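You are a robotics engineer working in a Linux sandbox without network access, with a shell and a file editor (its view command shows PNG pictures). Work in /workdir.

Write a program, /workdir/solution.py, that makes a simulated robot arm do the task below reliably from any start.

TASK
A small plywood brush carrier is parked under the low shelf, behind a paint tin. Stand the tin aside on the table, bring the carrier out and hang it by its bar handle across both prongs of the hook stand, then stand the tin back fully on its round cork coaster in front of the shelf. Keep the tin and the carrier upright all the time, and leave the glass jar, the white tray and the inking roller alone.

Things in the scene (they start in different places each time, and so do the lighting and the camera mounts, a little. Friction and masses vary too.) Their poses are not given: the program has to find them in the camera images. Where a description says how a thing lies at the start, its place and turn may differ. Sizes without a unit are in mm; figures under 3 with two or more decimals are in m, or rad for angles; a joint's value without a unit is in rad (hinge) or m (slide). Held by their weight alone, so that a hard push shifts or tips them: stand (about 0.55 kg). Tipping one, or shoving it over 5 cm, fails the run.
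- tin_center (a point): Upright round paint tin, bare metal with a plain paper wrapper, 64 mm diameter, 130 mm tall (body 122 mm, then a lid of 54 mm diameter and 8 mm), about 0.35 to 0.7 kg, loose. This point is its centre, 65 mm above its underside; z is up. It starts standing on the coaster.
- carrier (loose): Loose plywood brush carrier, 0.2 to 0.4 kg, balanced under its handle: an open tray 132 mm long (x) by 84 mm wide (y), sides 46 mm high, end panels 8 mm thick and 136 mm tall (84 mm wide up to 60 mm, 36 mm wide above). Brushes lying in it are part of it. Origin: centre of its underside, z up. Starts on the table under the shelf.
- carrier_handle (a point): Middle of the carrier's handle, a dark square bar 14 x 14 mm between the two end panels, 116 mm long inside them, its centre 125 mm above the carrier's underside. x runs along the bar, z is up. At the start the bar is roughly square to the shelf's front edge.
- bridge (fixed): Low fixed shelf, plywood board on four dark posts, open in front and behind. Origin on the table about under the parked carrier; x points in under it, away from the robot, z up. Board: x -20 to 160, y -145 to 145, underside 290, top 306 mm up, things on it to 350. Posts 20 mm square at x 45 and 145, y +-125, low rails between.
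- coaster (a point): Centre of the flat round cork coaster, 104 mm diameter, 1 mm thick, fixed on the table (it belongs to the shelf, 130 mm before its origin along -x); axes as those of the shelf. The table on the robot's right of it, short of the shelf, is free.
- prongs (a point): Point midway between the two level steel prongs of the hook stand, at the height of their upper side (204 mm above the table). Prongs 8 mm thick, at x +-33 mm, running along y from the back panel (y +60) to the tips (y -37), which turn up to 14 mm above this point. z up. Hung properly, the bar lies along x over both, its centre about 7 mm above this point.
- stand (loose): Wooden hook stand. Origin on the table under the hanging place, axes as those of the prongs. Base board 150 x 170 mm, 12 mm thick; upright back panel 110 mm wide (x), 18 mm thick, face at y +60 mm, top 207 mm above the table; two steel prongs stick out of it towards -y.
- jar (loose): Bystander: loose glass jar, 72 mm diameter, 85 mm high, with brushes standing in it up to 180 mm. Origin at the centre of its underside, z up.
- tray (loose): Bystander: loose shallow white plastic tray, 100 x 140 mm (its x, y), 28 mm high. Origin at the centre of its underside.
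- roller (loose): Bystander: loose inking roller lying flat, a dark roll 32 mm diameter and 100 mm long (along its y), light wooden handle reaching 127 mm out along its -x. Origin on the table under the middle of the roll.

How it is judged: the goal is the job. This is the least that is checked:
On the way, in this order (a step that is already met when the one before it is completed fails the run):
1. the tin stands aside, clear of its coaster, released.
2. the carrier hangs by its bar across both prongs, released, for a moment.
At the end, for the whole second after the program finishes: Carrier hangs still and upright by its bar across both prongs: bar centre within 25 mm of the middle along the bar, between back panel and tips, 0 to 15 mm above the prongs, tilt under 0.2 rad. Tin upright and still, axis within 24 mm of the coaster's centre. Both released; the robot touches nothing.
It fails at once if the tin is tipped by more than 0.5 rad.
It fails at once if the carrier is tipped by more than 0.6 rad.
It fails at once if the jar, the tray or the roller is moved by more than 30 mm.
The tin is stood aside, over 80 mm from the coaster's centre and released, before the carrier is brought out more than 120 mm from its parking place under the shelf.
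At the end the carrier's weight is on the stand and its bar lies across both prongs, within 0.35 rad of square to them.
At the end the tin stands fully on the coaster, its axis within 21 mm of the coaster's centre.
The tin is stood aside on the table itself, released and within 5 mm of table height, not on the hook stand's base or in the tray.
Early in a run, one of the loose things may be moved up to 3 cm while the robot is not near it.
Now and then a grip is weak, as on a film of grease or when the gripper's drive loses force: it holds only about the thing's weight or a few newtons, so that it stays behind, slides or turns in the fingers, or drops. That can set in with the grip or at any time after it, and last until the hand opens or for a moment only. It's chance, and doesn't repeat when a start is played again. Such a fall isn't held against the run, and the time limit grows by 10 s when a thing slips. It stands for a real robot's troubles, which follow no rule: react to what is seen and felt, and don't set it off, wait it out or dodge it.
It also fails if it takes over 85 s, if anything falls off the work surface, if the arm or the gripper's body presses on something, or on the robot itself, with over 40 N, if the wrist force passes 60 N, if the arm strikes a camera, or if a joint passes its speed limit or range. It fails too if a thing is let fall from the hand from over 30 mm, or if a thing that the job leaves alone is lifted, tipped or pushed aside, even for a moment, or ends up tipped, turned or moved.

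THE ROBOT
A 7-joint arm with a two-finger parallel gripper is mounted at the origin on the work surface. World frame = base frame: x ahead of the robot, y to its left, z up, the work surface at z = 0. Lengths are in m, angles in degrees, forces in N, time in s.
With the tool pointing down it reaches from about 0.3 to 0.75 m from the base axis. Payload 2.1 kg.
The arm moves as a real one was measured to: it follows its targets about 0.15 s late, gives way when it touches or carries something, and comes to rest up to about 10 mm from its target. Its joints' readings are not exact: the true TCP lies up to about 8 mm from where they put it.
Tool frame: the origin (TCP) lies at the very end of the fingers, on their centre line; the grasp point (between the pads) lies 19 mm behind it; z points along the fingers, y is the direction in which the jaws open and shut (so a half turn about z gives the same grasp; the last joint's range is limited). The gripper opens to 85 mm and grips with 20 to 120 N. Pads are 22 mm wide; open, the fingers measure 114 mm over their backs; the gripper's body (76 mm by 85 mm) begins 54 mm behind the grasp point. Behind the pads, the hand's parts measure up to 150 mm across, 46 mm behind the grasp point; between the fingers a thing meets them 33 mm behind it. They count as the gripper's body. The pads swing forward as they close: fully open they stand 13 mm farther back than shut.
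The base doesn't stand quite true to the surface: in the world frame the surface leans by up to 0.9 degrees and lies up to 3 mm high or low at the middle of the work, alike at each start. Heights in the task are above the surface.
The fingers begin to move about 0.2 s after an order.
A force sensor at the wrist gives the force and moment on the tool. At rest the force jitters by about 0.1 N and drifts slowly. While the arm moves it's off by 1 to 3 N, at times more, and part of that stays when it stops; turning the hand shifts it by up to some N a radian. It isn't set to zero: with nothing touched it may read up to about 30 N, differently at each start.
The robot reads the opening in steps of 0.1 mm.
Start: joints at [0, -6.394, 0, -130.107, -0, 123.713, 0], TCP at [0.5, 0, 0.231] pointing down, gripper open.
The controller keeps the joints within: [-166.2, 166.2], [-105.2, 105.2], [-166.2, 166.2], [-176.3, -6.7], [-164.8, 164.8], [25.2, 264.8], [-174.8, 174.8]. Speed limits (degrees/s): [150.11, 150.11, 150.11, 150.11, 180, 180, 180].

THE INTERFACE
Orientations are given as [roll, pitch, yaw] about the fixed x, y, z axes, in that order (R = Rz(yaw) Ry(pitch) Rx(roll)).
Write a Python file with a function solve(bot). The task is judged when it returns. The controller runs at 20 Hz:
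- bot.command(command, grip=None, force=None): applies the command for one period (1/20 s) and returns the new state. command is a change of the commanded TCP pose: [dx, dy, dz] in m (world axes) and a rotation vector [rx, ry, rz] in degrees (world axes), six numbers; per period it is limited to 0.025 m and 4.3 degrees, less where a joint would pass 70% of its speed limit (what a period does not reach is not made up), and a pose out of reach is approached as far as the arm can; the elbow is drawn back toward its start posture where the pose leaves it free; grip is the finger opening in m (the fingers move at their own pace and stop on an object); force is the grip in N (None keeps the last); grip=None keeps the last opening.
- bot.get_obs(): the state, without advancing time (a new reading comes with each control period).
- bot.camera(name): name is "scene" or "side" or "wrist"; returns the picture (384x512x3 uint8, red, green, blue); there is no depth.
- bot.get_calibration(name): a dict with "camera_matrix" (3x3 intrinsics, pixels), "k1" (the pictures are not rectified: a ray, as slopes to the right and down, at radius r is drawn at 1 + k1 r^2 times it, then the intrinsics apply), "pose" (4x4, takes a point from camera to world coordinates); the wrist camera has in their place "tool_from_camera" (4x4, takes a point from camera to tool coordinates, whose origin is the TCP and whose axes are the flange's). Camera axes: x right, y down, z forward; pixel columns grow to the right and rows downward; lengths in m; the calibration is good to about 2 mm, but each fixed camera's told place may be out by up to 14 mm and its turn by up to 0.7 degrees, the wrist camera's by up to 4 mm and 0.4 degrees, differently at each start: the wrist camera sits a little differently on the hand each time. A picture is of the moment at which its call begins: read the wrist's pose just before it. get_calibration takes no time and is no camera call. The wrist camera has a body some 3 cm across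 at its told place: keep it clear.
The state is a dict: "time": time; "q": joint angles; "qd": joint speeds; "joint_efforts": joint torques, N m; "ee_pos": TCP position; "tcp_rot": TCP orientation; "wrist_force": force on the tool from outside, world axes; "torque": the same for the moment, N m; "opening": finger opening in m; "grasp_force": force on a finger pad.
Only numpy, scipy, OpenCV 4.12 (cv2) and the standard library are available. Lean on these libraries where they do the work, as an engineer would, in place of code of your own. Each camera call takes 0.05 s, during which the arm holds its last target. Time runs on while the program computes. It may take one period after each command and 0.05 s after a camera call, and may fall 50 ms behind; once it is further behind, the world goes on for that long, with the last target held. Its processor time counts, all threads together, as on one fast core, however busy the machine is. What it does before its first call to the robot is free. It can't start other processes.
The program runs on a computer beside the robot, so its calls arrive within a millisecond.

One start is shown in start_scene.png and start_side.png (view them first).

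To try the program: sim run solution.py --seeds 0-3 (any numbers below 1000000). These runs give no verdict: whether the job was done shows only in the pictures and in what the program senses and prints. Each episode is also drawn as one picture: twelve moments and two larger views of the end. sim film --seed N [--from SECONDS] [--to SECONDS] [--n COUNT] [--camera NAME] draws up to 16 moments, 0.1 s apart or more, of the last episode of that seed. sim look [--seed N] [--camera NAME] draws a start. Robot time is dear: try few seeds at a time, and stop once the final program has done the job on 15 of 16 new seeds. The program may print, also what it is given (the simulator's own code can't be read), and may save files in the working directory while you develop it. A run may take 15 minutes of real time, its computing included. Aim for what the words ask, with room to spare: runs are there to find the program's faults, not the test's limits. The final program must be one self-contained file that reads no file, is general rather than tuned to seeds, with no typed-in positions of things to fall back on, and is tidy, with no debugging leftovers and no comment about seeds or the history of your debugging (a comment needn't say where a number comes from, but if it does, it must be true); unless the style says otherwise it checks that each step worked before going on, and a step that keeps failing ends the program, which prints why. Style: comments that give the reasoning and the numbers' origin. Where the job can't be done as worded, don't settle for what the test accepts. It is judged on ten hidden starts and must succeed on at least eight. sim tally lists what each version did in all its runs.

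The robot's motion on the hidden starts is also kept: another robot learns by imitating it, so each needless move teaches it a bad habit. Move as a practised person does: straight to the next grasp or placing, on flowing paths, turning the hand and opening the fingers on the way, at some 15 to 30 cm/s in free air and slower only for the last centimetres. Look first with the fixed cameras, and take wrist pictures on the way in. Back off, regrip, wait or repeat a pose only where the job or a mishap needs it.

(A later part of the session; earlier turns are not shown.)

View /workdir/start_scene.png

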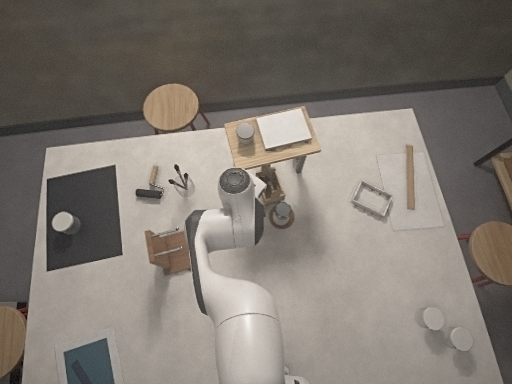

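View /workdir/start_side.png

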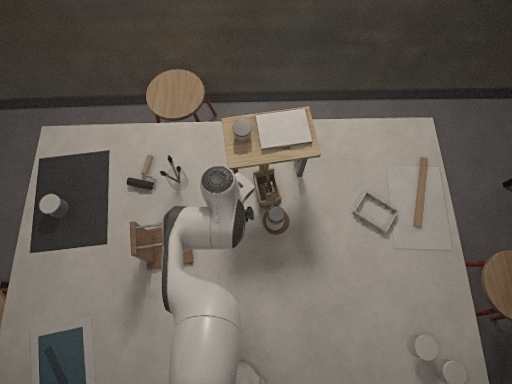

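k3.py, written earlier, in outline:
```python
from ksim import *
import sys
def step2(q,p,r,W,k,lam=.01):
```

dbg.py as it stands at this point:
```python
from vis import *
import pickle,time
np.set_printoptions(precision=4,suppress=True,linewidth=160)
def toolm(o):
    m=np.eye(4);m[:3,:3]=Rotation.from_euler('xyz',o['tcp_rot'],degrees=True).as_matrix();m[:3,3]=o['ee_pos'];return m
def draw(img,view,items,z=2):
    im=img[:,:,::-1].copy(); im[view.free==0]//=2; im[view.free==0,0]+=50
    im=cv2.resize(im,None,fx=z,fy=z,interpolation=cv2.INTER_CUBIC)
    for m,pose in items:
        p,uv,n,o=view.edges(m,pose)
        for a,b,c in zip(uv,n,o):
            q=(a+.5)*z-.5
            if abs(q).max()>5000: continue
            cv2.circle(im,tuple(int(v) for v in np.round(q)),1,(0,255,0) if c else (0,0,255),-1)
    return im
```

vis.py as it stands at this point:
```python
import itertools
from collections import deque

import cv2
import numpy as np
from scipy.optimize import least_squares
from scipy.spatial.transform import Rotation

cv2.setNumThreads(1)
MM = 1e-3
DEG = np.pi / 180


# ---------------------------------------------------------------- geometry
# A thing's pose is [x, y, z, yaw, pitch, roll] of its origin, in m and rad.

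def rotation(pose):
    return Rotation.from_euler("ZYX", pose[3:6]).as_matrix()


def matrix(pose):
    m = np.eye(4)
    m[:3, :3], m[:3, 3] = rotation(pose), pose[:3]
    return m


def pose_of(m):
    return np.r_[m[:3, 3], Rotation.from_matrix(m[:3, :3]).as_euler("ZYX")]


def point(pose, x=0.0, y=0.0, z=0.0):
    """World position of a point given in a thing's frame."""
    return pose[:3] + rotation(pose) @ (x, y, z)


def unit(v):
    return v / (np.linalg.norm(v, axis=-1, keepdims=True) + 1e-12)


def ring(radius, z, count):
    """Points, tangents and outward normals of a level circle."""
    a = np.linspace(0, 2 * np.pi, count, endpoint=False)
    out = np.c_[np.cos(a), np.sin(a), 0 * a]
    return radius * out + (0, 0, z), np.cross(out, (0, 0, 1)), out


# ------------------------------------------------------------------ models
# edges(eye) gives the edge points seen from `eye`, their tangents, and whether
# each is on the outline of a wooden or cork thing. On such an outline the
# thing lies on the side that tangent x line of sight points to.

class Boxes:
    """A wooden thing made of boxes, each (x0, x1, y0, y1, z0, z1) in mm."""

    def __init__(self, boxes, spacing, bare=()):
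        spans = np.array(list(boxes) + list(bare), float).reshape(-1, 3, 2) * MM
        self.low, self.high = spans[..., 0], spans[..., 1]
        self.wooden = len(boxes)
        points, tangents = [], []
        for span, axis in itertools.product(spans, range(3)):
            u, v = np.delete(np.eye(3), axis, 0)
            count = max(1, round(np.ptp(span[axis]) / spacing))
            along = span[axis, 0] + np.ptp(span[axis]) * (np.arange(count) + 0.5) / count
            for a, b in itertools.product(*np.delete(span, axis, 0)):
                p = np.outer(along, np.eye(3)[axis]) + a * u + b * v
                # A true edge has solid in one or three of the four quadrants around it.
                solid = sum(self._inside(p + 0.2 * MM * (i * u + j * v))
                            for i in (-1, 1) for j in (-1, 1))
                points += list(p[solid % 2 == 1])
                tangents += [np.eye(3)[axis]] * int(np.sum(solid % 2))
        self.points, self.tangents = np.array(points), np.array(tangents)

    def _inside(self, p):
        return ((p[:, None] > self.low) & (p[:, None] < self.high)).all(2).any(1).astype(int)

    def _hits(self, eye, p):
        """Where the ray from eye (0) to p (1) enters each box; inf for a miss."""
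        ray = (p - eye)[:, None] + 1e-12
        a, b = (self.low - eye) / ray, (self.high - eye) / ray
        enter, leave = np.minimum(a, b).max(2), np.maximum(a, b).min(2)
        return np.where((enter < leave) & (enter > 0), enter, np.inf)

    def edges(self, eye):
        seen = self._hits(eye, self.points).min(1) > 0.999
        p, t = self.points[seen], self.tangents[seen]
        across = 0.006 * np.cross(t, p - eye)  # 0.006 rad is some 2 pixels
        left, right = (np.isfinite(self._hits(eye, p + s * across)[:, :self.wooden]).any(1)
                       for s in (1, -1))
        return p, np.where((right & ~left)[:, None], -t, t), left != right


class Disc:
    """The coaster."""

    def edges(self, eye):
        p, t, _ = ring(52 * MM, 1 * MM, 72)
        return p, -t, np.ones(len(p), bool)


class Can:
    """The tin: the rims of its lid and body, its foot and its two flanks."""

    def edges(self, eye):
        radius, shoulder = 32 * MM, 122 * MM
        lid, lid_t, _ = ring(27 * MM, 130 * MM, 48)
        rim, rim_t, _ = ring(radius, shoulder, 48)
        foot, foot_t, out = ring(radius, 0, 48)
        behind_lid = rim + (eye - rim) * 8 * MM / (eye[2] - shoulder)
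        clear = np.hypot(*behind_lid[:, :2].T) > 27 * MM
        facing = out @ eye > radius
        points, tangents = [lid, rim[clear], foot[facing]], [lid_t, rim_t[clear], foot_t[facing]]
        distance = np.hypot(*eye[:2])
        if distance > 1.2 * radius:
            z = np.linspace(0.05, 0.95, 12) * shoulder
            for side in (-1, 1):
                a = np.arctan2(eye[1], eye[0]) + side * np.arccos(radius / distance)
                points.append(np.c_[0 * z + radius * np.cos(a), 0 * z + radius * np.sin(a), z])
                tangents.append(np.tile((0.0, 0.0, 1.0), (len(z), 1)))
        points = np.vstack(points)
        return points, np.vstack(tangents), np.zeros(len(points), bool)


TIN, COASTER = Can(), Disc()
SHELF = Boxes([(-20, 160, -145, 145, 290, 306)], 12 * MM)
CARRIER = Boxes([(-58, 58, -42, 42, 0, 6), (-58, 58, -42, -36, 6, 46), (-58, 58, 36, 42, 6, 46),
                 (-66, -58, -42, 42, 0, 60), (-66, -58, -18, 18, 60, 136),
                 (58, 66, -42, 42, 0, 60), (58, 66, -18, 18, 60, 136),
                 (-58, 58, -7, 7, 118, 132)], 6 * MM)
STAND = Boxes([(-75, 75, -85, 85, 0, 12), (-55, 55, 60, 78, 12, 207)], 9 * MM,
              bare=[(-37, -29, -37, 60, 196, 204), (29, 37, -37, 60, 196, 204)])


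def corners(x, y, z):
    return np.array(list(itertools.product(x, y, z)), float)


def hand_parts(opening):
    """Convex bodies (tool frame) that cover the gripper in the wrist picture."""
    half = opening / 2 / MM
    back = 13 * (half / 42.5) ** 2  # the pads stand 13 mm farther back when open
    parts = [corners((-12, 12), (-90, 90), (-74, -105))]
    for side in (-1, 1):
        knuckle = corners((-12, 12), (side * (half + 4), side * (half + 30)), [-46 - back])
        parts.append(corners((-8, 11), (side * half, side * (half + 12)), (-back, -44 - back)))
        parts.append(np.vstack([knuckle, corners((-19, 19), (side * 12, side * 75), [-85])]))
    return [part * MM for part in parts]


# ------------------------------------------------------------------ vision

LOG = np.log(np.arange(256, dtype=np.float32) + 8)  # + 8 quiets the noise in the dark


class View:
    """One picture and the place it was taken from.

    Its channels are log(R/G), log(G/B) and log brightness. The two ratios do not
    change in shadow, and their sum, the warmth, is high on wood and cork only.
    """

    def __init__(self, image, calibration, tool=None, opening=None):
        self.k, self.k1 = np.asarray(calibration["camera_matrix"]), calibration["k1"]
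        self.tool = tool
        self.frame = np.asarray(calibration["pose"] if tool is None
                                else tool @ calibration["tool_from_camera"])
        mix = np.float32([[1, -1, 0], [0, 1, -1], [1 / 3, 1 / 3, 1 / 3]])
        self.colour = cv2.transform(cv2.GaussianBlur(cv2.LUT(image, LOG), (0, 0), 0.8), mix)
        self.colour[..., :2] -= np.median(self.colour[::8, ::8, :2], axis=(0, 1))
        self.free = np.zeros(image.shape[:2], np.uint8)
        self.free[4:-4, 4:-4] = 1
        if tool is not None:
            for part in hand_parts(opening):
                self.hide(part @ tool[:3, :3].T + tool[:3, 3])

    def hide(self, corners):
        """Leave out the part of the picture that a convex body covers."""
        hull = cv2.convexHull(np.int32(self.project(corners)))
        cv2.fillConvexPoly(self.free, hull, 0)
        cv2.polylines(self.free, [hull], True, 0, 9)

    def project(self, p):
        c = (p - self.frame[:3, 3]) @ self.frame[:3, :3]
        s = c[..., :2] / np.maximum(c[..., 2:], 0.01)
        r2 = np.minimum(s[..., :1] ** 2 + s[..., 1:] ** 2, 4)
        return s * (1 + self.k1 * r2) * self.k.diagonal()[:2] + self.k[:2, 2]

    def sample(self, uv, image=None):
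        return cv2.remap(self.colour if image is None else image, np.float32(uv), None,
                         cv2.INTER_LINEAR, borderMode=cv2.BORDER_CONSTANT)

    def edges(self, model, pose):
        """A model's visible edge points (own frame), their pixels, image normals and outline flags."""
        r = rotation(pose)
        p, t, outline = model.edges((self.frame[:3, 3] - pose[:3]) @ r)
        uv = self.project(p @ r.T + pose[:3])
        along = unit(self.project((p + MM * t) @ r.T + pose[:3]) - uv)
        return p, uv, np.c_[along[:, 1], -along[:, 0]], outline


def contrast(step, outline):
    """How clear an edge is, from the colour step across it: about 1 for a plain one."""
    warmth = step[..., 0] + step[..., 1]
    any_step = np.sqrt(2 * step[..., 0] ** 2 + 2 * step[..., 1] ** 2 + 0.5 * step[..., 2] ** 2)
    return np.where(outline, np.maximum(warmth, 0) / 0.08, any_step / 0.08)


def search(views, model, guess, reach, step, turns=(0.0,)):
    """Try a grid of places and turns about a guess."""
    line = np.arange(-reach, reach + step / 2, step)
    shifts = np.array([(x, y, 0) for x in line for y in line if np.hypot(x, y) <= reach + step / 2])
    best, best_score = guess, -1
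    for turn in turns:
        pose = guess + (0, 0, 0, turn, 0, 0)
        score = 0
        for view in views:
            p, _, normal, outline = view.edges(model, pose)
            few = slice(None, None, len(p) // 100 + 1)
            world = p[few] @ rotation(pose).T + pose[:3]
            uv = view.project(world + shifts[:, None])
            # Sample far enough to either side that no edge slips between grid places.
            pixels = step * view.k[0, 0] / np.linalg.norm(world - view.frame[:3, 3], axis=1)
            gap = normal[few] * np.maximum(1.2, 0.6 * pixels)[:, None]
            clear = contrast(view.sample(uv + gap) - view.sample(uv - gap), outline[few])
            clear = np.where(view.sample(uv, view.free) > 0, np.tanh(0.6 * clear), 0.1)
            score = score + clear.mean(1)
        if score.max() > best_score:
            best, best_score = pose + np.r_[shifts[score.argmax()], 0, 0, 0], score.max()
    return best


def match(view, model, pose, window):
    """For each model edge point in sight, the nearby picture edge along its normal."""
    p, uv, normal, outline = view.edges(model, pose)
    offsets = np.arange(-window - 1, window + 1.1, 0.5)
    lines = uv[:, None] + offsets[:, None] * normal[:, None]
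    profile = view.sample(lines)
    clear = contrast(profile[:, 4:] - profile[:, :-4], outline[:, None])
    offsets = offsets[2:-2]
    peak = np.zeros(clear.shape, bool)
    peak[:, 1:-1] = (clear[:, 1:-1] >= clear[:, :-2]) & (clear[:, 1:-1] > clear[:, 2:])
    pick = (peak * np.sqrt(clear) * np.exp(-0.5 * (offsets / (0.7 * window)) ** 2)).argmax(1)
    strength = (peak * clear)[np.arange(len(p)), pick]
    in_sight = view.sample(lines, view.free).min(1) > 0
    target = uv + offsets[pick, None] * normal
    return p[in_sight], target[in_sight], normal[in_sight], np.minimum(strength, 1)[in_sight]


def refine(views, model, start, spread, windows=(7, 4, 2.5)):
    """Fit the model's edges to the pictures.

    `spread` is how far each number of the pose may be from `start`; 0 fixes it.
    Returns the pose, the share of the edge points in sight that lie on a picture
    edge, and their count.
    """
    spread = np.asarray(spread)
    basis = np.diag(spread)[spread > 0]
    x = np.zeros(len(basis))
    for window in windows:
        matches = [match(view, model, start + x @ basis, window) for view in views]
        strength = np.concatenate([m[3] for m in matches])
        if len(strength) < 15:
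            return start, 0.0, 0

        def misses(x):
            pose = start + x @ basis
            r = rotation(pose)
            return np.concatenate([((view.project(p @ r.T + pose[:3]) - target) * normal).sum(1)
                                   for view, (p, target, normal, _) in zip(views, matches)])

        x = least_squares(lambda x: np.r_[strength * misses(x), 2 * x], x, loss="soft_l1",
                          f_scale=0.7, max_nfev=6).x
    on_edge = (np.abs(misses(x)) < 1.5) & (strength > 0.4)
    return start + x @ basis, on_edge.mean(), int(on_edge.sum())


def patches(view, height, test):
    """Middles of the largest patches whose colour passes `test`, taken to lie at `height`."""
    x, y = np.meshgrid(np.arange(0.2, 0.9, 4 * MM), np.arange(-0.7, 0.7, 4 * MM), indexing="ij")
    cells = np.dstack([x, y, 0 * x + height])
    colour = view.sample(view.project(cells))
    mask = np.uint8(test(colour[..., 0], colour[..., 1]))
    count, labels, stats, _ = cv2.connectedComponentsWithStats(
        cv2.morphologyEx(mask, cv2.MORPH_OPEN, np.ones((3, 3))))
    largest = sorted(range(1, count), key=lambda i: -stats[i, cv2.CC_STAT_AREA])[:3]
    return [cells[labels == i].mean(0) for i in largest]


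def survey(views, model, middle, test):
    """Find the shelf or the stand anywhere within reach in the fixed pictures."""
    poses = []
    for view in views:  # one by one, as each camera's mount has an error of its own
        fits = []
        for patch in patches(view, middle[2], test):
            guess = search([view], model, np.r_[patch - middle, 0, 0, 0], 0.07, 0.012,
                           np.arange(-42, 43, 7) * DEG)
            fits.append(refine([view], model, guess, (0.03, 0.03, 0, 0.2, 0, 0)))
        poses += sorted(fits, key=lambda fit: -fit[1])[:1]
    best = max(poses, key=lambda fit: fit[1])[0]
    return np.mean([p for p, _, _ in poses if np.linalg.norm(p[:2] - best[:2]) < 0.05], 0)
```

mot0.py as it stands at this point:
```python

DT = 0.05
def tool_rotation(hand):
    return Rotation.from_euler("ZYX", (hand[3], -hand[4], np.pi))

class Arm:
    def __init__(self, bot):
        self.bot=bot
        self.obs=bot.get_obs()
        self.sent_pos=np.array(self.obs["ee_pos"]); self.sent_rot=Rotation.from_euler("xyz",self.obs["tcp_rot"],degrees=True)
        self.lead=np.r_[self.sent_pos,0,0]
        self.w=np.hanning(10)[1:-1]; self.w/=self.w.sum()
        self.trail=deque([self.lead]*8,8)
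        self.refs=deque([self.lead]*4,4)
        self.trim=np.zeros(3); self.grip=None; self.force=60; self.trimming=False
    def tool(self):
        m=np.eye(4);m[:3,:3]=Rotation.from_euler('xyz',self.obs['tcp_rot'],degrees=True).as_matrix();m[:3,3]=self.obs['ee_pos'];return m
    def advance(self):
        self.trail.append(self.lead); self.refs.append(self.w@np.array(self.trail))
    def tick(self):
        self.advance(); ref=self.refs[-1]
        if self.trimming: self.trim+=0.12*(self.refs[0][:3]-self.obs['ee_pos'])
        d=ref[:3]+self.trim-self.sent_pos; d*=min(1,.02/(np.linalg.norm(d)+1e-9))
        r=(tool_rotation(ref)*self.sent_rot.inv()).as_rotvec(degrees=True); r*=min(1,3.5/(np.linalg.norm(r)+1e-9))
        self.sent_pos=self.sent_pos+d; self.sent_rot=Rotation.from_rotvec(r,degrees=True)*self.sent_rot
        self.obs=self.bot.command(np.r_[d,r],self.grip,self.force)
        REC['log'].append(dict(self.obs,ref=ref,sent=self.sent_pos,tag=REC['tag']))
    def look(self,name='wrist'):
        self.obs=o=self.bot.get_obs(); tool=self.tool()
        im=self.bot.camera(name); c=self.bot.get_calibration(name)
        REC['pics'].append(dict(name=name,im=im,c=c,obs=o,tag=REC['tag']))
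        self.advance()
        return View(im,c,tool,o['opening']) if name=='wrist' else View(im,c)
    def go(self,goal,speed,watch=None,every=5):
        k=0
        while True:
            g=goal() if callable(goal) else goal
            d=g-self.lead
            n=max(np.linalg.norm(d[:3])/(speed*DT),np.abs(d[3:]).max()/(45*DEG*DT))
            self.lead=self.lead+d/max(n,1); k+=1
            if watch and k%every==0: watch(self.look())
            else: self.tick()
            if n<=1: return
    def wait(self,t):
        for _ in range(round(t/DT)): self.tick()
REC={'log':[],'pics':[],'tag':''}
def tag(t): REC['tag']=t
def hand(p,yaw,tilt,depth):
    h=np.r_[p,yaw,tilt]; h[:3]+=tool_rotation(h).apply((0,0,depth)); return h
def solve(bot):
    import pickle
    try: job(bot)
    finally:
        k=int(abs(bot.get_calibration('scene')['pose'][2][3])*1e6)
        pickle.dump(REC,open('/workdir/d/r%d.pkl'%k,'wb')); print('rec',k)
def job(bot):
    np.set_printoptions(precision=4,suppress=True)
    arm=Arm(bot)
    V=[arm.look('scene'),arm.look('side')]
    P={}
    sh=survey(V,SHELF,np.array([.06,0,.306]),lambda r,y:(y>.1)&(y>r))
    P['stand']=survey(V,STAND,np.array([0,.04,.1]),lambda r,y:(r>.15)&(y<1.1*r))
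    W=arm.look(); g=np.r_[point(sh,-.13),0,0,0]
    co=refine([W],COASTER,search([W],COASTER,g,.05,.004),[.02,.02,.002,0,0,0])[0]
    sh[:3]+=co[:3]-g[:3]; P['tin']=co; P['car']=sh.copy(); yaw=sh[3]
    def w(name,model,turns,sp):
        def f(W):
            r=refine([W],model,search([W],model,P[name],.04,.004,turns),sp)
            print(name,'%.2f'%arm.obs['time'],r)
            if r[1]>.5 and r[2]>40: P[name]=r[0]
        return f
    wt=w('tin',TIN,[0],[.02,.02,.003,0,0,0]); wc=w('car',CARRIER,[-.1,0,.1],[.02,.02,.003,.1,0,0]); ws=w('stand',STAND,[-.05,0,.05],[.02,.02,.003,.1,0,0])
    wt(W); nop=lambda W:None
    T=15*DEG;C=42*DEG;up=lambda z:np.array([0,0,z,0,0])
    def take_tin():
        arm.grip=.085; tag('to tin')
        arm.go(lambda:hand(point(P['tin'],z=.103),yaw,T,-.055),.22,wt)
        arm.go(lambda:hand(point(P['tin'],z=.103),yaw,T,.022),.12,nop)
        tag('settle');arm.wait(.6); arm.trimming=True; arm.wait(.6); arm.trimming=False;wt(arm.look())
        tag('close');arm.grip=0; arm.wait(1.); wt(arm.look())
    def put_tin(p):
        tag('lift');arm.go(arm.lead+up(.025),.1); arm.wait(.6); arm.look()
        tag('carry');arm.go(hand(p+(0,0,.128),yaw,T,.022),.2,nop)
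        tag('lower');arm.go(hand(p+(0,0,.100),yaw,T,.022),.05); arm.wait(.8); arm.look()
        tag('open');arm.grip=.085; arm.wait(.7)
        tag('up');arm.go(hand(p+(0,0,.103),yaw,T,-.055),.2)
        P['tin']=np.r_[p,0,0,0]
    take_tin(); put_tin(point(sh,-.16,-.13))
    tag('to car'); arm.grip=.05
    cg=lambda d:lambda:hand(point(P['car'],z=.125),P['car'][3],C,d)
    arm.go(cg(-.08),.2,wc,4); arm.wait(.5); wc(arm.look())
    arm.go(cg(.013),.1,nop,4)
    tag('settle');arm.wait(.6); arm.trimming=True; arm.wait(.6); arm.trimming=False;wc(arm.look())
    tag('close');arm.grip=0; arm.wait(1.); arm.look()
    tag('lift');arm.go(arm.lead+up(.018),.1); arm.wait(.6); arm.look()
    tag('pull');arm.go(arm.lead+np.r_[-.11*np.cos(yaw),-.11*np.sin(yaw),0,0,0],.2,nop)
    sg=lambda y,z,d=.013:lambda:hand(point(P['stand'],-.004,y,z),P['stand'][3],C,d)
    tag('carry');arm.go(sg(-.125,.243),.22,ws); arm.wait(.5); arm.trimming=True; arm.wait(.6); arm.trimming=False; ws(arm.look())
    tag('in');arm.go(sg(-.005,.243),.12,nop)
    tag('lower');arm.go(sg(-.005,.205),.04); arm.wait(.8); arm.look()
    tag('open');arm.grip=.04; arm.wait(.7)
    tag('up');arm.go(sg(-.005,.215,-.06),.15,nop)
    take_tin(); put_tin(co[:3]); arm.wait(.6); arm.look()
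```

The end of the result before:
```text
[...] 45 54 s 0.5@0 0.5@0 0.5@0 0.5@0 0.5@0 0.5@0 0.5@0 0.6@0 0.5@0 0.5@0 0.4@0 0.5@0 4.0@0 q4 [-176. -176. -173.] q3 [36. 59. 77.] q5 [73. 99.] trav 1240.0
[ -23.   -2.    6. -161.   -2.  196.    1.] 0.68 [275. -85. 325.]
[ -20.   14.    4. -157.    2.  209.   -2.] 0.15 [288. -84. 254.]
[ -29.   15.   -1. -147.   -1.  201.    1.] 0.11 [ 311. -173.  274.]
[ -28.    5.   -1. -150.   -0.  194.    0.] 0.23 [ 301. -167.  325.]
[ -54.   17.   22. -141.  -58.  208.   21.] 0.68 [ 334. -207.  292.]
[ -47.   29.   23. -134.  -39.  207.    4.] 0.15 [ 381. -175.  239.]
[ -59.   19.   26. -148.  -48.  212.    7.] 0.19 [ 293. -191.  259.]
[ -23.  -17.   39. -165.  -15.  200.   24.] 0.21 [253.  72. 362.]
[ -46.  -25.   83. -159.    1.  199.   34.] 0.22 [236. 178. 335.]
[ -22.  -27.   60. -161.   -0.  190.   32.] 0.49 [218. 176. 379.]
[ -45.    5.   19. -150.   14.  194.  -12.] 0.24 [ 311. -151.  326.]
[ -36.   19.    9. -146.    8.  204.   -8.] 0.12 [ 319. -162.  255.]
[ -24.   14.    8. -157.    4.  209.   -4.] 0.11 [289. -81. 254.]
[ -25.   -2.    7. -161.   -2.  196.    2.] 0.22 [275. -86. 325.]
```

```bash
cd /workdir; cat > k6.py <<'E'
from k3 import *
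from multiprocessing import Pool
W=np.array([0,1,1,1,1,1,0])
az=lambda p:np.arctan2(p[1],p[0])
LAY=[(668,-214,-17,.577,.3,5),(670,-50,1,.478,.315,11),(654,-199,-13,.499,.356,15),(637,-220,-2,.51,.264,21),(680,-191,-14,.515,.283,9),(634,-133,-7,.458,.301,19),(650,-175,-1,.414,.392,18),(690,-135,-14,.404,.328,14),(636,-62,7,.407,.319,11),(639,-238,-8,.424,.344,18),(657,-247,-21,.469,.301,21),(621,-196,-15,.473,.321,18),(665,-155,-11,.405,.283,11),(623,-78,-11,.396,.348,11),(636,-138,7,.468,.277,12),(628,-146,-21,.44,.315,20),(640,-230,7,.39,.26,5),(690,-50,-21,.39,.39,5),(700,-230,0,.39,.26,23),(620,-50,7,.39,.26,23)]
def run(l,T,C,pull=.07,via=.05,verbose=False):
    T*=DEG;C*=DEG
    sh=np.array([l[0]*MM,l[1]*MM,0,l[2]*DEG,0,0]);st=np.array([l[3],l[4],0,l[5]*DEG,0,0])
    tin=lambda p,d,z=0:hand(p+(0,0,.103+z),az(p),T,d)
    a,b=point(sh,-.13),point(sh,-.13,-.13)
    car=lambda f,x,y,z,d:hand(point(f,x,y,z),f[3],C,d)
    up=lambda h,z:h+(0,0,z,0,0)
    v=point(sh,-via,.13,.21)
    way=[(up(tin(a,0),.055),.22,0),(tin(a,.02),.1,15),(tin(b,.02,.02),.18,20),(up(tin(b,0),.055),.2,0),(car(sh,0,0,.125,-.06),.2,0),(car(sh,0,0,.125,.013),.1,15),(car(sh,-pull,0,.145,.013),.18,0),(car(st,0,-.12,.243,.013),.22,0),(car(st,0,0,.21,.013),.08,20),(up(car(st,0,0,.21,.0),.04),.15,0),(car(st,0,-.1,.255,0),.2,0),(hand(v,az(v),C,0),.25,0),(up(tin(b,0,0),.055),.25,0),(tin(b,.02,0),.1,15),(tin(a,.02,0),.18,20),(up(tin(a,0,0),.055),.15,0)]
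    h=np.array([.5,0,.231,0,0]);q=Q0.copy();Q=[];S=[];K=[];SS=[]
    for w,v,dw in way:
        d=w-h;n=int(max(np.linalg.norm(d[:3])/(v*.05),np.abs(d[3:]).max()/(2*DEG)))+1;S=[];n0=len(Q)
        for i in range(n+dw):
            if i<n:h=h+d/n
            q,s=step2(q,h[:3],trot(h),W,.03);Q.append(q);S.append(s)
        K.append(np.array(Q)[n0:,3].min());SS.append(max(S))
        if verbose: print(q,'%.2f'%max(S),(fk(q)[5][:3,3]*1000),K[-1].round())
    Q=np.array(Q)
    return max(SS),np.argmax(SS),min(K),np.argmin(K),abs(Q[:,2]).max(),abs(Q[:,4]).max(),np.abs(np.diff(Q,axis=0)).sum()
if __name__=='__main__':
    import itertools
    P=Pool(4)
    for T,C in ((42,46),(45,45),(42,50),(45,50),(48,48),(50,50),(45,54)):
        r=np.array(P.starmap(run,[(l,T,C) for l in LAY]))
        print(T,C,'s',' '.join('%.1f@%d'%tuple(x[:2]) for x in r),'\n    q4',' '.join('%.0f@%d'%tuple(x[2:4]) for x in r),'\n    q3',np.sort(r[:,4])[[10,-3,-1]],'q5',np.sort(r[:,5])[[10,-1]],'trav',np.median(r[:,6]).round())
    run(LAY[12],45,50,verbose=True)
E
OMP_NUM_THREADS=1 python3 k6.py
```

```text
42 46 s 0.8@11 1.4@11 0.5@7 1.6@10 0.7@0 0.7@9 0.5@0 0.6@11 0.5@0 0.6@0 1.1@11 0.6@9 0.5@0 1.1@11 0.5@0 0.6@9 4.5@7 0.9@11 3.9@0 0.5@0 
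    q4 -155@15 -160@0 -158@0 -159@0 -156@7 -165@15 -166@7 -170@10 -171@7 -167@7 -161@7 -164@15 -174@10 -168@0 -165@11 -166@3 -176@7 -161@3 -174@10 -175@10 
    q3 [ 71.  89. 166.] q5 [ 74. 113.] trav 1295.0
45 45 s 1.2@11 1.3@11 0.6@7 3.3@10 1.3@11 0.6@9 0.5@0 1.4@11 0.5@0 0.5@0 1.0@9 0.6@9 0.5@0 1.8@11 0.5@4 0.6@9 4.3@7 1.0@11 5.3@0 0.6@0 
    q4 -156@0 -161@0 -159@0 -160@0 -156@7 -166@15 -166@7 -169@10 -171@7 -166@7 -160@7 -165@15 -174@7 -169@0 -164@11 -167@3 -176@7 -162@3 -176@8 -174@10 
    q3 [ 81.  97. 166.] q5 [ 66. 115.] trav 1307.0
42 50 s 0.4@0 0.5@11 0.5@0 0.6@0 0.7@0 0.5@0 0.5@0 0.4@0 0.5@0 0.6@0 0.4@0 0.5@0 0.5@0 0.5@0 0.5@0 0.5@0 0.7@4 0.6@11 3.9@0 0.5@0 
    q4 -155@15 -161@7 -159@7 -159@11 -158@7 -165@7 -168@7 -169@7 -173@10 -169@7 -163@7 -164@7 -176@10 -168@7 -167@10 -166@7 -176@7 -161@3 -176@10 -176@10 
    q3 [37. 91. 97.] q5 [ 72. 106.] trav 1240.0
45 50 s 0.5@0 0.5@11 0.5@0 0.5@10 0.5@0 0.5@0 0.5@0 0.5@0 0.5@0 0.5@0 0.5@0 0.5@0 0.5@0 0.6@0 0.5@0 0.5@0 0.6@4 0.6@11 5.3@0 0.6@0 
    q4 -156@0 -161@0 -159@0 -160@0 -158@7 -166@0 -168@7 -169@7 -173@10 -169@7 -163@7 -165@15 -176@10 -169@0 -167@10 -167@3 -176@7 -162@3 -176@10 -176@10 
    q3 [37. 91. 98.] q5 [ 72. 106.] trav 1234.0
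48 48 s 0.5@11 0.6@11 0.5@0 0.6@10 0.5@11 0.5@9 0.5@0 0.9@8 0.5@0 0.5@0 0.6@9 0.5@0 0.5@0 0.6@11 0.5@0 0.5@0 0.8@4 0.7@11 4.7@0 0.6@0 
    q4 -157@0 -162@0 -160@0 -161@0 -157@7 -166@0 -167@7 -167@7 -172@7 -168@7 -162@7 -166@0 -175@10 -170@0 -166@11 -168@3 -176@7 -163@3 -176@10 -176@10 
    q3 [49. 85. 93.] q5 [ 82. 110.] trav 1309.0
50 50 s 0.5@0 0.5@11 0.5@0 0.5@10 0.5@0 0.5@0 0.5@0 0.5@0 0.5@0 0.5@0 0.5@0 0.5@0 0.5@0 0.6@0 0.5@0 0.5@0 0.5@4 0.6@11 3.4@0 0.6@0 
    q4 -158@0 -163@0 -161@0 -162@0 -158@7 -167@0 -168@7 -169@7 -173@10 -169@7 -163@7 -166@0 -176@10 -170@0 -167@10 -168@3 -176@7 -163@3 -176@10 -176@10 
    q3 [37. 91. 98.] q5 [ 72. 106.] trav 1255.0
45 54 s 0.5@0 0.5@0 0.5@0 0.5@0 0.5@0 0.5@0 0.5@0 0.5@0 0.5@0 0.5@0 0.5@0 0.5@0 0.5@0 0.6@0 0.5@0 0.5@0 0.4@0 0.5@0 5.3@0 0.6@0 
    q4 -156@0 -162@7 -160@7 -160@11 -159@7 -166@7 -168@7 -170@7 -173@7 -170@7 -164@10 -165@15 -176@7 -170@7 -168@7 -167@7 -176@7 -162@3 -176@8 -176@8 
    q3 [28. 56. 77.] q5 [ 71. 100.] trav 1189.0
[ -13.    5.   -0. -159.   -0.  209.    0.] 0.48 [284. -69. 294.] -159.0
[ -13.   21.   -0. -154.   -0.  220.    0.] 0.14 [298. -72. 225.] -159.0
[ -24.   18.   -3. -151.   -1.  215.    2.] 0.08 [ 291. -149.  245.] -154.0
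[ -24.    7.   -3. -156.   -1.  208.    1.] 0.25 [ 279. -142.  294.] -156.0
[ -19.   16.    4. -146.   -5.  211.    1.] 0.11 [353. -96. 277.] -155.0
[ -17.   29.    3. -133.   -3.  212.   -1.] 0.12 [ 408. -104.  230.] -145.0
[ -18.   19.    3. -147.   -4.  217.   -0.] 0.22 [339. -92. 250.] -147.0
[   5.  -24.   30. -175.   23.  202.    1.] 0.22 [171. 113. 348.] -175.0
[ -26.  -31.   78. -167.   17.  198.   31.] 0.25 [165. 190. 325.] -175.0
[  -9.  -37.   60. -168.   15.  187.   30.] 0.40 [154. 189. 372.] -168.0
[   0.  -34.   33. -176.    6.  193.   19.] 0.37 [166. 105. 372.] -176.0
[ -21.    9.   22. -146.    9.  204.  -10.] 0.26 [370.   5. 324.] -176.0
[ -32.    7.    5. -156.    2.  208.   -2.] 0.12 [ 281. -138.  294.] -156.0
[ -29.   22.    3. -150.    1.  217.   -2.] 0.14 [ 293. -145.  225.] -155.0
[ -18.   21.    4. -154.    2.  220.   -2.] 0.09 [299. -69. 225.] -154.0
[ -18.    5.    4. -159.    1.  209.   -1.] 0.22 [284. -68. 294.] -159.0
```

```bash
cd /workdir; cat > k7.py <<'E'
from k6 import *
import k3
def run(l,C=50,ey=-.085,dyaw=0,ez=.240):
    C*=DEG
    sh=np.array([l[0]*MM,l[1]*MM,0,l[2]*DEG,0,0]);st=np.array([l[3],l[4],0,l[5]*DEG,0,0])
    tin=lambda p,d,z=0:hand(p+(0,0,.103+z),az(p),C,d)
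    a,b=point(sh,-.13),point(sh,-.13,-.13)
    car=lambda f,x,y,z,d,dy=0:hand(point(f,x,y,z),f[3]+dy*DEG,C,d)
    up=lambda h,z:h+(0,0,z,0,0)
    v=point(sh,-.07,.13,.21)
    way=[(up(tin(a,0),.055),.22,0),(tin(b,.02,.02),.18,20),(car(sh,0,0,.125,.013),.1,15),(car(sh,-.07,0,.145,.013),.18,0),(car(st,0,ey,ez,.013,dyaw),.22,4),(car(st,0,-.055,ez,.013,dyaw),.1,0),(car(st,0,0,.21,.013,dyaw),.08,20),(up(car(st,0,0,.21,.013,dyaw),.05),.15,0),(hand(v,az(v),C,0),.25,0),(up(tin(b,0,0),.055),.25,0)]
    h=np.array([.5,0,.231,0,0]);q=Q0.copy();K=[];S=[]
    for w,v,dw in way:
        d=w-h;n=int(max(np.linalg.norm(d[:3])/(v*.05),np.abs(d[3:]).max()/(2*DEG)))+1;Q=[]
        for i in range(n+dw):
            if i<n:h=h+d/n
            q,s=step2(q,h[:3],trot(h),W,.03);Q.append(q[3]);S.append(s)
        K.append(min(Q))
    return np.r_[K[4:9],100*max(S)]
for r,a,y in ((.494,35,11),(.49,28,5),(.49,28,23),(.49,43,5),(.49,43,23),(.465,35,11),(.465,35,23),(.465,35,5)):
    print(r,a,y,*[run((665,-155,-11,r*np.cos(a*DEG),r*np.sin(a*DEG),y),*p) for p in ((50,-.085,0),(47,-.085,0),(50,-.085,-8))])
E
OMP_NUM_THREADS=1 python3 k7.py
```

```text
0.494 35 11 [-172. -170. -168. -166. -167.   48.] [-171. -171. -169. -166. -166.   50.] [-168. -159. -155. -148. -157.   49.]
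0.49 28 5 [-172. -171. -168. -167. -167.   48.] [-171. -171. -169. -167. -166.   70.] [-167. -161. -156. -150. -156.   57.]
0.49 28 23 [-169. -171. -171. -171. -170.   48.] [-167. -169. -170. -170. -169.   48.] [-171. -171. -171. -168. -167.   48.]
0.49 43 5 [-171. -157. -152. -144. -158.   49.] [-170. -153. -149. -141. -155.   66.] [-168. -150. -145. -136. -156.   60.]
0.49 43 23 [-175. -174. -172. -169. -170.   48.] [-174. -173. -171. -168. -169.   48.] [-172. -167. -166. -166. -169.   48.]
0.465 35 11 [-176. -176. -175. -172. -172.   48.] [-176. -176. -175. -171. -171.   48.] [-172. -165. -160. -154. -160.   53.]
0.465 35 23 [-176. -176. -176. -174. -174.   48.] [-175. -175. -175. -174. -173.   48.] [-176. -176. -175. -173. -173.   48.]
0.465 35 5 [-175. -172. -171. -170. -170.   64.] [-175. -175. -173. -169. -169.  143.] [-170. -160. -155. -148. -158.   56.]
```

```bash
cd /workdir; cat > mot.py <<'E'


class Thing:
    """A model with the latest estimate of its pose."""

    def __init__(self, name, model, pose, enough, turns=(0.0,)):
        self.name, self.model, self.pose = name, model, np.array(pose, float)
        self.enough = enough  # edge points a fit needs to be believed
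        self.turns = turns
        self.seen = False

    def sight(self, view, reach=0.044):
        """Look for it around its estimate; the reach covers a 30 mm shift and the estimate's error."""
        spread = (0.02, 0.02, 0.003, 0.1 if len(self.turns) > 1 else 0, 0, 0)
        guess = search([view], self.model, self.pose, reach, 4 * MM, self.turns)
        pose, share, count = refine([view], self.model, guess, spread)
        good = share > 0.55 and count >= self.enough
        if good:
            self.pose, self.seen = pose, True
        return good


# ------------------------------------------------------------------ motion
# A hand pose is [x, y, z, yaw] of the TCP. The hand leans TILT from the vertical,
# fingers forward along yaw, jaws level.

PERIOD = 0.05
# Leaning 50 degrees keeps the wrist clear of the shelf while the pads hold the middle of
# the bar. The tin is held at the same lean, so the wrist passes its near-singular
# posture (joint 6 at 180 degrees) only once, on the first move.
TILT = 50 * DEG
FREE, CARRY, NEAR, TOUCH = 0.26, 0.2, 0.11, 0.05  # speeds, m/s
TURN_RATE = 48 * DEG
GRIP_FORCE = 70


class Failure(Exception):
    """The job cannot go on."""


class Mishap(Exception):
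    """This attempt went wrong; another may work."""


def hand_rotation(yaw, tilt=TILT):
    return Rotation.from_euler("ZYX", (yaw, -tilt, np.pi))


def hand_at(place, yaw, held):
    """The hand pose that puts the tool-frame point `held` at `place`."""
    return np.r_[place - hand_rotation(yaw).apply(held), yaw]


def shifted(hand, forward=0.0, up=0.0):
    return hand + (forward * np.cos(hand[3]), forward * np.sin(hand[3]), up, 0)


def azimuth(p):
    return np.arctan2(p[1], p[0])


class Arm:
    """Flowing motion: a lead point runs straight from goal to goal, and the arm
    follows its running mean over 0.4 s, which rounds corners, starts and stops."""

    WINDOW = np.hanning(10)[1:-1] / np.hanning(10).sum()

    def __init__(self, bot):
        self.bot = bot
        self.obs = bot.get_obs()
        self.sent = self.tool()
        self.lead = np.r_[self.obs["ee_pos"], 0.0, 0.0]  # a hand pose and the lean
        self.trail = deque([self.lead] * 8, 8)
        self.path = deque([self.lead] * 5, 5)
        self.forces = deque([np.array(self.obs["wrist_force"])], 10)
        self.goal, self.speed, self.arrived = None, FREE, True
        self.trim, self.trimming = np.zeros(6), True
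        self.opening = None
        self.watch = None  # is shown a wrist picture four times a second
        self.feel = None  # is called after each period
        self.last_look = -1.0

    def tool(self):
        m = np.eye(4)
        m[:3, :3] = Rotation.from_euler("xyz", self.obs["tcp_rot"], degrees=True).as_matrix()
        m[:3, 3] = self.obs["ee_pos"]
        return m

    def look(self):
        self.obs = self.bot.get_obs()
        self.last_look = self.obs["time"]
        image = self.bot.camera("wrist")
        self._advance()
        return View(image, self.bot.get_calibration("wrist"), self.tool(), self.obs["opening"])

    def _advance(self):
        if not self.arrived:
            gap = np.r_[self.goal(), TILT] - self.lead
            periods = max(np.linalg.norm(gap[:3]) / self.speed,
                          np.abs(gap[3:]).max() / TURN_RATE) / PERIOD
            self.lead = self.lead + gap / max(periods, 1)
            self.arrived = periods <= 1
        self.trail.append(self.lead)
        self.path.append(self.WINDOW @ np.array(self.trail))

    def step(self):
        # Friction and load hold the arm several mm off its target. Compare it with where
        # the path was about 0.15 s ago, its known delay, and command the difference on top.
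        due, tool = np.mean(list(self.path)[:4], 0), self.tool()
        turn = hand_rotation(*due[3:]) * Rotation.from_matrix(tool[:3, :3]).inv()
        error = np.r_[due[:3] - tool[:3, 3], turn.as_rotvec()] * self.trimming
        limit = np.repeat((0.03, 6 * DEG), 3)
        self.trim = np.clip(self.trim + 0.1 * error, -limit, limit)

        self._advance()
        target = self.path[-1]
        looking = self.watch and self.obs["time"] - self.last_look > 0.18
        if looking:  # this target is held for two periods, so aim between them
            target = target + (target - self.path[-2]) / 2
        move = target[:3] + self.trim[:3] + 0.4 * error[:3] - self.sent[:3, 3]
        turn = (Rotation.from_rotvec(self.trim[3:]) * hand_rotation(*target[3:])
                * Rotation.from_matrix(self.sent[:3, :3]).inv()).as_rotvec()
        move *= min(1, 0.024 / (np.linalg.norm(move) + 1e-9))
        turn *= min(1, 3.8 * DEG / (np.linalg.norm(turn) + 1e-9))
        self.sent[:3, 3] += move
        self.sent[:3, :3] = Rotation.from_rotvec(turn).as_matrix() @ self.sent[:3, :3]
        self.obs = self.bot.command(np.r_[move, turn / DEG], self.opening, GRIP_FORCE)

        self.forces.append(np.array(self.obs["wrist_force"]))
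        if np.linalg.norm(self.forces[-1] - self.forces[0]) > 25:
            self.forces = deque([self.forces[-1]], 10)
            raise Mishap("the hand ran into something")
        if self.feel:
            self.feel()
        if looking:
            self.watch(self.look())

    def aim(self, goal, speed):
        """Set off for a hand pose, or a function giving one that pictures may still correct."""
        self.goal = goal if callable(goal) else lambda: goal
        self.speed, self.arrived = speed, False

    def go(self, goal, speed):
        """Returns as soon as the lead point is there, so that the next move joins on."""
        self.aim(goal, speed)
        while not self.arrived:
            self.step()

    def until(self, done, seconds):
        for _ in range(round(seconds / PERIOD)):
            if done():
                return True
            self.step()
        return done()

    def settle(self, tolerance):
        """Wait, if need be, until the hand itself is at the goal."""
        def there():
            self.arrived = False
            return np.linalg.norm(self.goal()[:3] - self.obs["ee_pos"]) < tolerance
        return self.until(there, 1.5)

    def halt(self):
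        self.lead, self.arrived = self.path[-1], True
        self.trail.extend([self.lead] * 8)

    def here(self):
        return self.lead[:4].copy()

    def lower(self, goal):
        """Sink to the goal and up to 12 mm beyond, until the load bears on something."""
        # In motion the force is off by up to 3 N; 4 N more than while carrying is a touch.
        carrying = np.median(self.forces, 0)[2]
        self.aim(shifted(goal, up=-12 * MM), TOUCH)
        seconds = 1.0 + abs(self.obs["ee_pos"][2] - goal[2]) / TOUCH + 12 * MM / TOUCH
        touched = self.until(lambda: self.forces[-1][2] > carrying + 4, seconds)
        self.halt()
        self.trimming = False
        return touched

    def close(self):
        """Shut the fingers; returns the opening at which they stop."""
        start, widths = self.obs["opening"], deque([np.inf], 3)

        def stopped():
            widths.append(self.obs["opening"])
            self.trimming = widths[-1] > start - 2 * MM  # no tugging at what they touch
            return np.ptp(widths) < 0.5 * MM and not self.trimming

        self.opening = 0.0
        self.until(stopped, 1.5)
        self.trimming = True
        return self.obs["opening"]

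    def release(self, opening):
        self.watch = self.feel = None
        self.opening, self.trimming = opening, False
        if not self.until(lambda: self.obs["opening"] > opening - 6 * MM, 1.5):
            raise Failure("the fingers do not open")
        self.trimming = True


# --------------------------------------------------------------------- job

TIN_GRIP = 104 * MM  # height of the grip on the tin: the pads end just under its shoulder
BAR = 125 * MM  # the bar's centre above the carrier's underside
HUNG = 211 * MM  # and above the table when it lies on the prongs
OVER_TIPS = 241 * MM  # bar height that clears the prongs' tips (218) by 16 mm
# The gripped points in the tool frame. At 14 mm the bar lies well on the pads and the near
# end panel stays short of the gripper's body, which begins 73 mm behind the TCP.
TIN_DEPTH, BAR_DEPTH = (0, 0, -21 * MM), (0, 0, -14 * MM)
WIDE, NARROW = 85 * MM, 48 * MM  # openings to go around the tin and the bar
LIFT = 20 * MM
TRIES = 4


class Grip:
    """A thing in the hand: where it sits, and whether it stays there."""

    def __init__(self, arm, thing, height, width):
        self.arm, self.thing, self.height = arm, thing, height
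        self.width = arm.close()
        if abs(self.width - width) > 5 * MM:
            raise Mishap(f"the fingers missed the {thing.name}")
        view = arm.look()
        pose, _, _ = refine([view], thing.model, thing.pose, (0.005, 0.005, 0.003, 0.05, 0, 0))
        thing.pose = pose
        self.seat = np.linalg.inv(view.tool) @ matrix(pose)
        self.held = (self.seat @ (0, 0, height, 1))[:3]

    def feel(self):
        self.thing.pose = pose_of(self.arm.tool() @ self.seat)
        if abs(self.arm.obs["opening"] - self.width) > 3 * MM:
            raise Mishap(f"the {self.thing.name} slid out of the fingers")

    def watch(self, view):
        due = pose_of(view.tool @ self.seat)
        pose, share, count = refine([view], self.thing.model, due, (0.005, 0.005, 0.01, 0, 0.1, 0))
        slide = np.linalg.norm(point(pose, z=self.height) - point(due, z=self.height))
        DBG(self.thing.name, 'inhand', round(slide*1e3,1), round((pose[4]-due[4])/DEG,1), round(share,2), count)
        if slide > 8 * MM or share < 0.3:
            raise Mishap(f"the {self.thing.name} slipped in the fingers")

    def lift(self):
        """Raise it off the table, and see that it has come along before moving sideways."""
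        arm, floor = self.arm, self.arm.obs["ee_pos"][2]
        arm.feel = self.feel
        arm.trim[2] += 6 * MM  # about what the arm gives under the load
        arm.go(shifted(arm.here(), up=LIFT), NEAR)
        arm.until(lambda: arm.obs["ee_pos"][2] > floor + 8 * MM, 1.0)
        self.watch(arm.look())
        arm.watch = self.watch


class Job:
    def __init__(self, bot):
        self.arm = Arm(bot)
        fixed = [View(bot.camera(name), bot.get_calibration(name)) for name in ("scene", "side")]
        # Plywood is yellowish, the stand's wood reddish.
        self.shelf = survey(fixed, SHELF, np.array([0.06, 0, 0.306]),
                            lambda red, yellow: (yellow > 0.1) & (yellow > red))
        stand = survey(fixed, STAND, np.array([0, 0.04, 0.1]),
                       lambda red, yellow: (red > 0.15) & (yellow < 1.1 * red))
        self.stand = Thing("stand", STAND, stand, 45, (-0.06, 0, 0.06))

        # The fixed cameras may be 30 mm out; the wrist camera settles the places.
        view = self.arm.look()
        rough = point(self.shelf, x=-130 * MM)
        self.coaster = Thing("coaster", COASTER, np.r_[rough, 0, 0, 0], 25)
        if self.coaster.sight(view):
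            self.shelf[:3] += self.coaster.pose[:3] - rough
        self.tin = Thing("tin", TIN, self.coaster.pose, 45)
        self.tin.sight(view)
        self.stand.sight(view)
        self.carrier = Thing("carrier", CARRIER, self.shelf, 70, (-0.15, -0.05, 0.05, 0.15))

    def run(self):
        # 128 mm to the right leaves room for the carrier to come out past the tin.
        aside = point(self.shelf, -140 * MM, -128 * MM)
        self.move_tin(lambda: aside, 20 * MM)
        self.hang_carrier()
        # Swing out toward the shelf: a straight line would fold the elbow to its limit.
        via = point(self.shelf, -80 * MM, 110 * MM, 215 * MM)
        self.arm.go(np.r_[via, azimuth(via)], FREE)
        # 104 mm of coaster leave 20 mm around the tin.
        self.move_tin(lambda: self.coaster.pose[:3], 12 * MM)
        self.arm.settle(10 * MM)

    def approach(self, thing, grasp, opening, also=()):
        """Come down on a grasp from above and behind, correcting it by wrist pictures."""
        arm = self.arm
        arm.opening, thing.seen = opening, False
        arm.watch = lambda view: [each.sight(view) for each in (thing, *also)]
        arm.go(lambda: shifted(grasp(), -35 * MM, 62 * MM), FREE)
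        arm.settle(40 * MM)
        if not arm.until(lambda: thing.seen, 1.0):
            raise Failure(f"the {thing.name} is not to be seen standing where it should be")
        arm.go(grasp, NEAR)
        arm.watch = None
        if not arm.settle(6 * MM):  # the fingers start 0.2 s late, time enough for the rest
            raise Mishap(f"the hand did not get to the {thing.name}")

    def put_down(self, why, thing, grip, opening):
        """After a mishap: stop, stand what is still in the hand on the table, let go."""
        arm = self.arm
        print(f"{why}; trying again")
        arm.watch = arm.feel = None
        arm.halt()
        if grip and arm.obs["opening"] > grip.width / 2:
            arm.lower(shifted(arm.here(), up=self.shelf[2] - thing.pose[2]))
        arm.release(opening)
        thing.pose[2], thing.pose[4:] = self.shelf[2], 0

    def move_tin(self, place, tolerance):
        arm, tin = self.arm, self.tin

        def hand_for(foot, held):
            return hand_at(foot + (0, 0, TIN_GRIP), azimuth(foot), held)

        for _ in range(TRIES):
            grip = None
            try:
                self.approach(tin, lambda: hand_for(tin.pose[:3], TIN_DEPTH), WIDE, [self.coaster])
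                grip = Grip(arm, tin, TIN_GRIP, 64 * MM)
                grip.lift()
                goal = hand_for(place(), grip.held)
                arm.go(shifted(goal, up=LIFT), CARRY)
                if not arm.lower(goal):
                    raise Mishap("the tin was not felt to touch down")
                arm.release(WIDE)
            except Mishap as why:
                self.put_down(why, tin, grip, WIDE)
            tin.pose[3:], tin.seen = 0, False
            arm.watch = tin.sight
            arm.go(shifted(arm.here(), -25 * MM, 68 * MM), CARRY)
            arm.until(lambda: tin.seen, 1.0)
            arm.watch = None
            if tin.seen and np.linalg.norm((tin.pose[:3] - place())[:2]) < tolerance:
                return
        raise Failure("the tin could not be stood in its place")

    def hang_carrier(self):
        arm, carrier = self.arm, self.carrier
        for _ in range(TRIES):
            grip = None
            try:
                self.approach(carrier, lambda: hand_at(point(carrier.pose, z=BAR), carrier.pose[3],
                                                       BAR_DEPTH), NARROW)
                grip = Grip(arm, carrier, BAR, 14 * MM)
                grip.lift()
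                self.carry_to_prongs(grip)
                arm.release(36 * MM)
            except Mishap as why:
                self.put_down(why, carrier, grip, NARROW)
            carrier.seen = False
            arm.watch = carrier.sight
            arm.go(shifted(arm.here(), up=50 * MM), CARRY)
            arm.until(lambda: carrier.seen, 1.0)
            arm.watch = None
            if carrier.seen and self.hangs():
                return
        raise Failure("the carrier could not be hung")

    def hangs(self):
        x, y, z = local(self.stand.pose, point(self.carrier.pose, z=BAR))
        DBG('hang',x,y,z)
        return abs(x) < 22 * MM and -33 * MM < y < 22 * MM and abs(z - HUNG) < 9 * MM

    def carry_to_prongs(self, grip):
        arm, carrier, stand = self.arm, self.carrier, self.stand
        # At a stand close to the base the elbow nears its limit; holding the bar up to
        # 9 degrees off square swings the wrist outward and relieves it.
        skew = -9 * DEG * np.clip((0.53 - np.hypot(*stand.pose[:2])) / 0.04, 0, 1)

        def bar_at(x, y, z):
            return lambda: hand_at(point(stand.pose, x, y, z), stand.pose[3] + skew, grip.held)

        def watch(view):
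            grip.watch(view)
            for part in CARRIER_BULK:
                view.hide(part @ rotation(carrier.pose).T + carrier.pose[:3])
            stand.sight(view)

        stand.seen, arm.watch = False, watch
        before_stand = bar_at(15 * MM, -130 * MM, OVER_TIPS)
        # With its middle 70 mm in front of the shelf's origin, the carrier passes 39 mm
        # short of the posts; it is clear of them 180 mm to the left.
        start, clear = local(self.shelf, arm.here()[:3]), -70 * MM
        if start[0] > clear and start[1] < 180 * MM:
            start = np.array([clear, start[1] + 15 * MM, start[2]])
            arm.go(np.r_[point(self.shelf, *start), arm.here()[3]], CARRY)
        end = local(self.shelf, before_stand()[:3])
        if end[0] > clear and start[1] < 180 * MM < end[1]:
            share = (180 * MM - start[1]) / (end[1] - start[1])
            via = arm.here() + share * (before_stand() - arm.here())
            arm.go(np.r_[point(self.shelf, clear, 180 * MM)[:2], via[2:]], CARRY)
        arm.go(before_stand, CARRY)
        if not arm.until(lambda: stand.seen, 1.5):
            raise Mishap("the stand is not to be seen")
        # The end panels reach the tips at y = -59 mm: be in line before that.
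        arm.go(bar_at(0, -80 * MM, OVER_TIPS), 0.15)
        arm.go(bar_at(0, -6 * MM, OVER_TIPS), NEAR)
        if not arm.lower(bar_at(0, -6 * MM, HUNG)()):
            raise Mishap("the bar was not felt to land on the prongs")


def solve(bot):
    try:
        Job(bot).run()
    except (Failure, Mishap) as why:
        print(f"Stopped: {why}")
E
python3 - <<'E'
s=open('vis.py').read()
s=s.replace('''def unit(v):''','''def local(pose, p):
    """A world point in a thing's frame."""
    return (p - pose[:3]) @ rotation(pose)


def unit(v):''')
s=s.replace("bare=[(-37, -29, -37, 60, 196, 204), (29, 37, -37, 60, 196, 204)])","""bare=[(x - 4, x + 4, *part) for x in (-33, 33)
                    for part in ((-33, 60, 196, 204), (-41, -33, 196, 218))])""")
s=s.replace('''def hand_parts(''','''CARRIER_BULK = [corners((-66, 66), (-42, 42), (0, 60)) * MM,
                corners((-66, 66), (-18, 18), (60, 136)) * MM]


def hand_parts(''')
open('vis.py','w').write(s)
E
cat > wrap.py <<'E'

REC={'log':[],'pics':[],'msg':[]}
_B=[None]
def DBG(*a): REC['msg'].append((_B[0].get_obs()['time'],)+a)
_solve=solve
class _Bot:
    def __init__(s,b): s.b=b
    def __getattr__(s,n): return getattr(s.b,n)
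    def camera(s,n):
        o=s.b.get_obs(); im=s.b.camera(n); REC['pics'].append(dict(name=n,im=im,c=s.b.get_calibration(n),obs=o)); return im
    def command(s,c,grip=None,force=None):
        grip=FAULT(s.b.get_obs(),grip)
        o=s.b.command(c,grip,force); a=_A[0]
        REC['log'].append(dict(o,ref=a.path[-1],sent=a.sent[:3,3].copy(),tag='',cmd=c)); return o
def FAULT(o,g): return g
_A=[None]
_ai=Arm.__init__
def _i(s,b): _A[0]=s; _ai(s,b)
Arm.__init__=_i
_rf=refine
def refine(views,model,start,spread,*a,**k):
    r=_rf(views,model,start,spread,*a,**k)
    nm=[n for n in('TIN','COASTER','SHELF','CARRIER','STAND') if globals()[n] is model][0]
    if REC['pics']: REC['pics'][-1].setdefault('fits',[]).append((nm,r,start))
    return r
def solve(bot):
    import pickle
    _B[0]=bot
    try: _solve(_Bot(bot))
    finally:
        k=int(abs(bot.get_calibration('scene')['pose'][2][3])*1e6)
        Q=np.array([o['q'] for o in REC['log']]); V=np.abs([o['qd'] for o in REC['log']])
        print('rec',k,'q4min %.1f q3 %.0f q5 %.0f qdmax %.0f'%(Q[:,3].min(),abs(Q[:,2]).max(),abs(Q[:,4]).max(),V.max()))
        REC['end']={n:bot.camera(n) for n in('scene','side','wrist')}
        pickle.dump(REC,open('/workdir/d/r%d.pkl'%k,'wb'))
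E
cat > fits.py <<'E'
from dbg import *
import sys,vis
R=pickle.load(open('d/r%s.pkl'%sys.argv[1],'rb'))
t0,t1=(float(x) for x in sys.argv[2:4]);ims=[]
for p in R['pics']:
    t=p['obs']['time']
    if p['name']!='wrist' or not t0<=t<=t1: continue
    print('%5.2f'%t,' | '.join('%s %s %.2f %d'%(n[:3],' '.join('%.0f'%x for x in np.r_[r[0][:3]*1e3,r[0][3:5]/DEG]),r[1],r[2]) for n,r,_ in p.get('fits',[])),*[m[2:] for m in R['msg'] if 0<m[0]-t<.12])
    v=View(p['im'],p['c'],toolm(p['obs']),p['obs']['opening'])
    im=draw(p['im'],v,[(getattr(vis,n),r[0]) for n,r,_ in p.get('fits',[]) if r[1]>.3],1)
    cv2.putText(im,'%.2f'%t,(10,25),0,.7,(0,0,255),2);ims.append(im)
ix=np.unique(np.linspace(0,len(ims)-1,20).round().astype(int));ims=[ims[i] for i in ix]
while len(ims)%4: ims.append(0*ims[0])
cv2.imwrite('d/a.png',np.vstack([np.hstack(ims[r:r+4]) for r in range(0,len(ims),4)]))
E
cat vis.py mot.py wrap.py > dev.py; sim run dev.py --seeds 5
```

```text
seed 5: ran (23.23 s, 0.43 s of it while the program computed)
  peaks (forces smoothed over 0.04 s; joint_speed as a share of its limit): {'wrist_N': 7.81, 'joint_speed': 0.62}
  printed:
    rec 1194550 q4min -171.8 q3 59 q5 71 qdmax 105
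seed 5 drawn, picture: /workdir/pics/film_20_5.png
1 run
```

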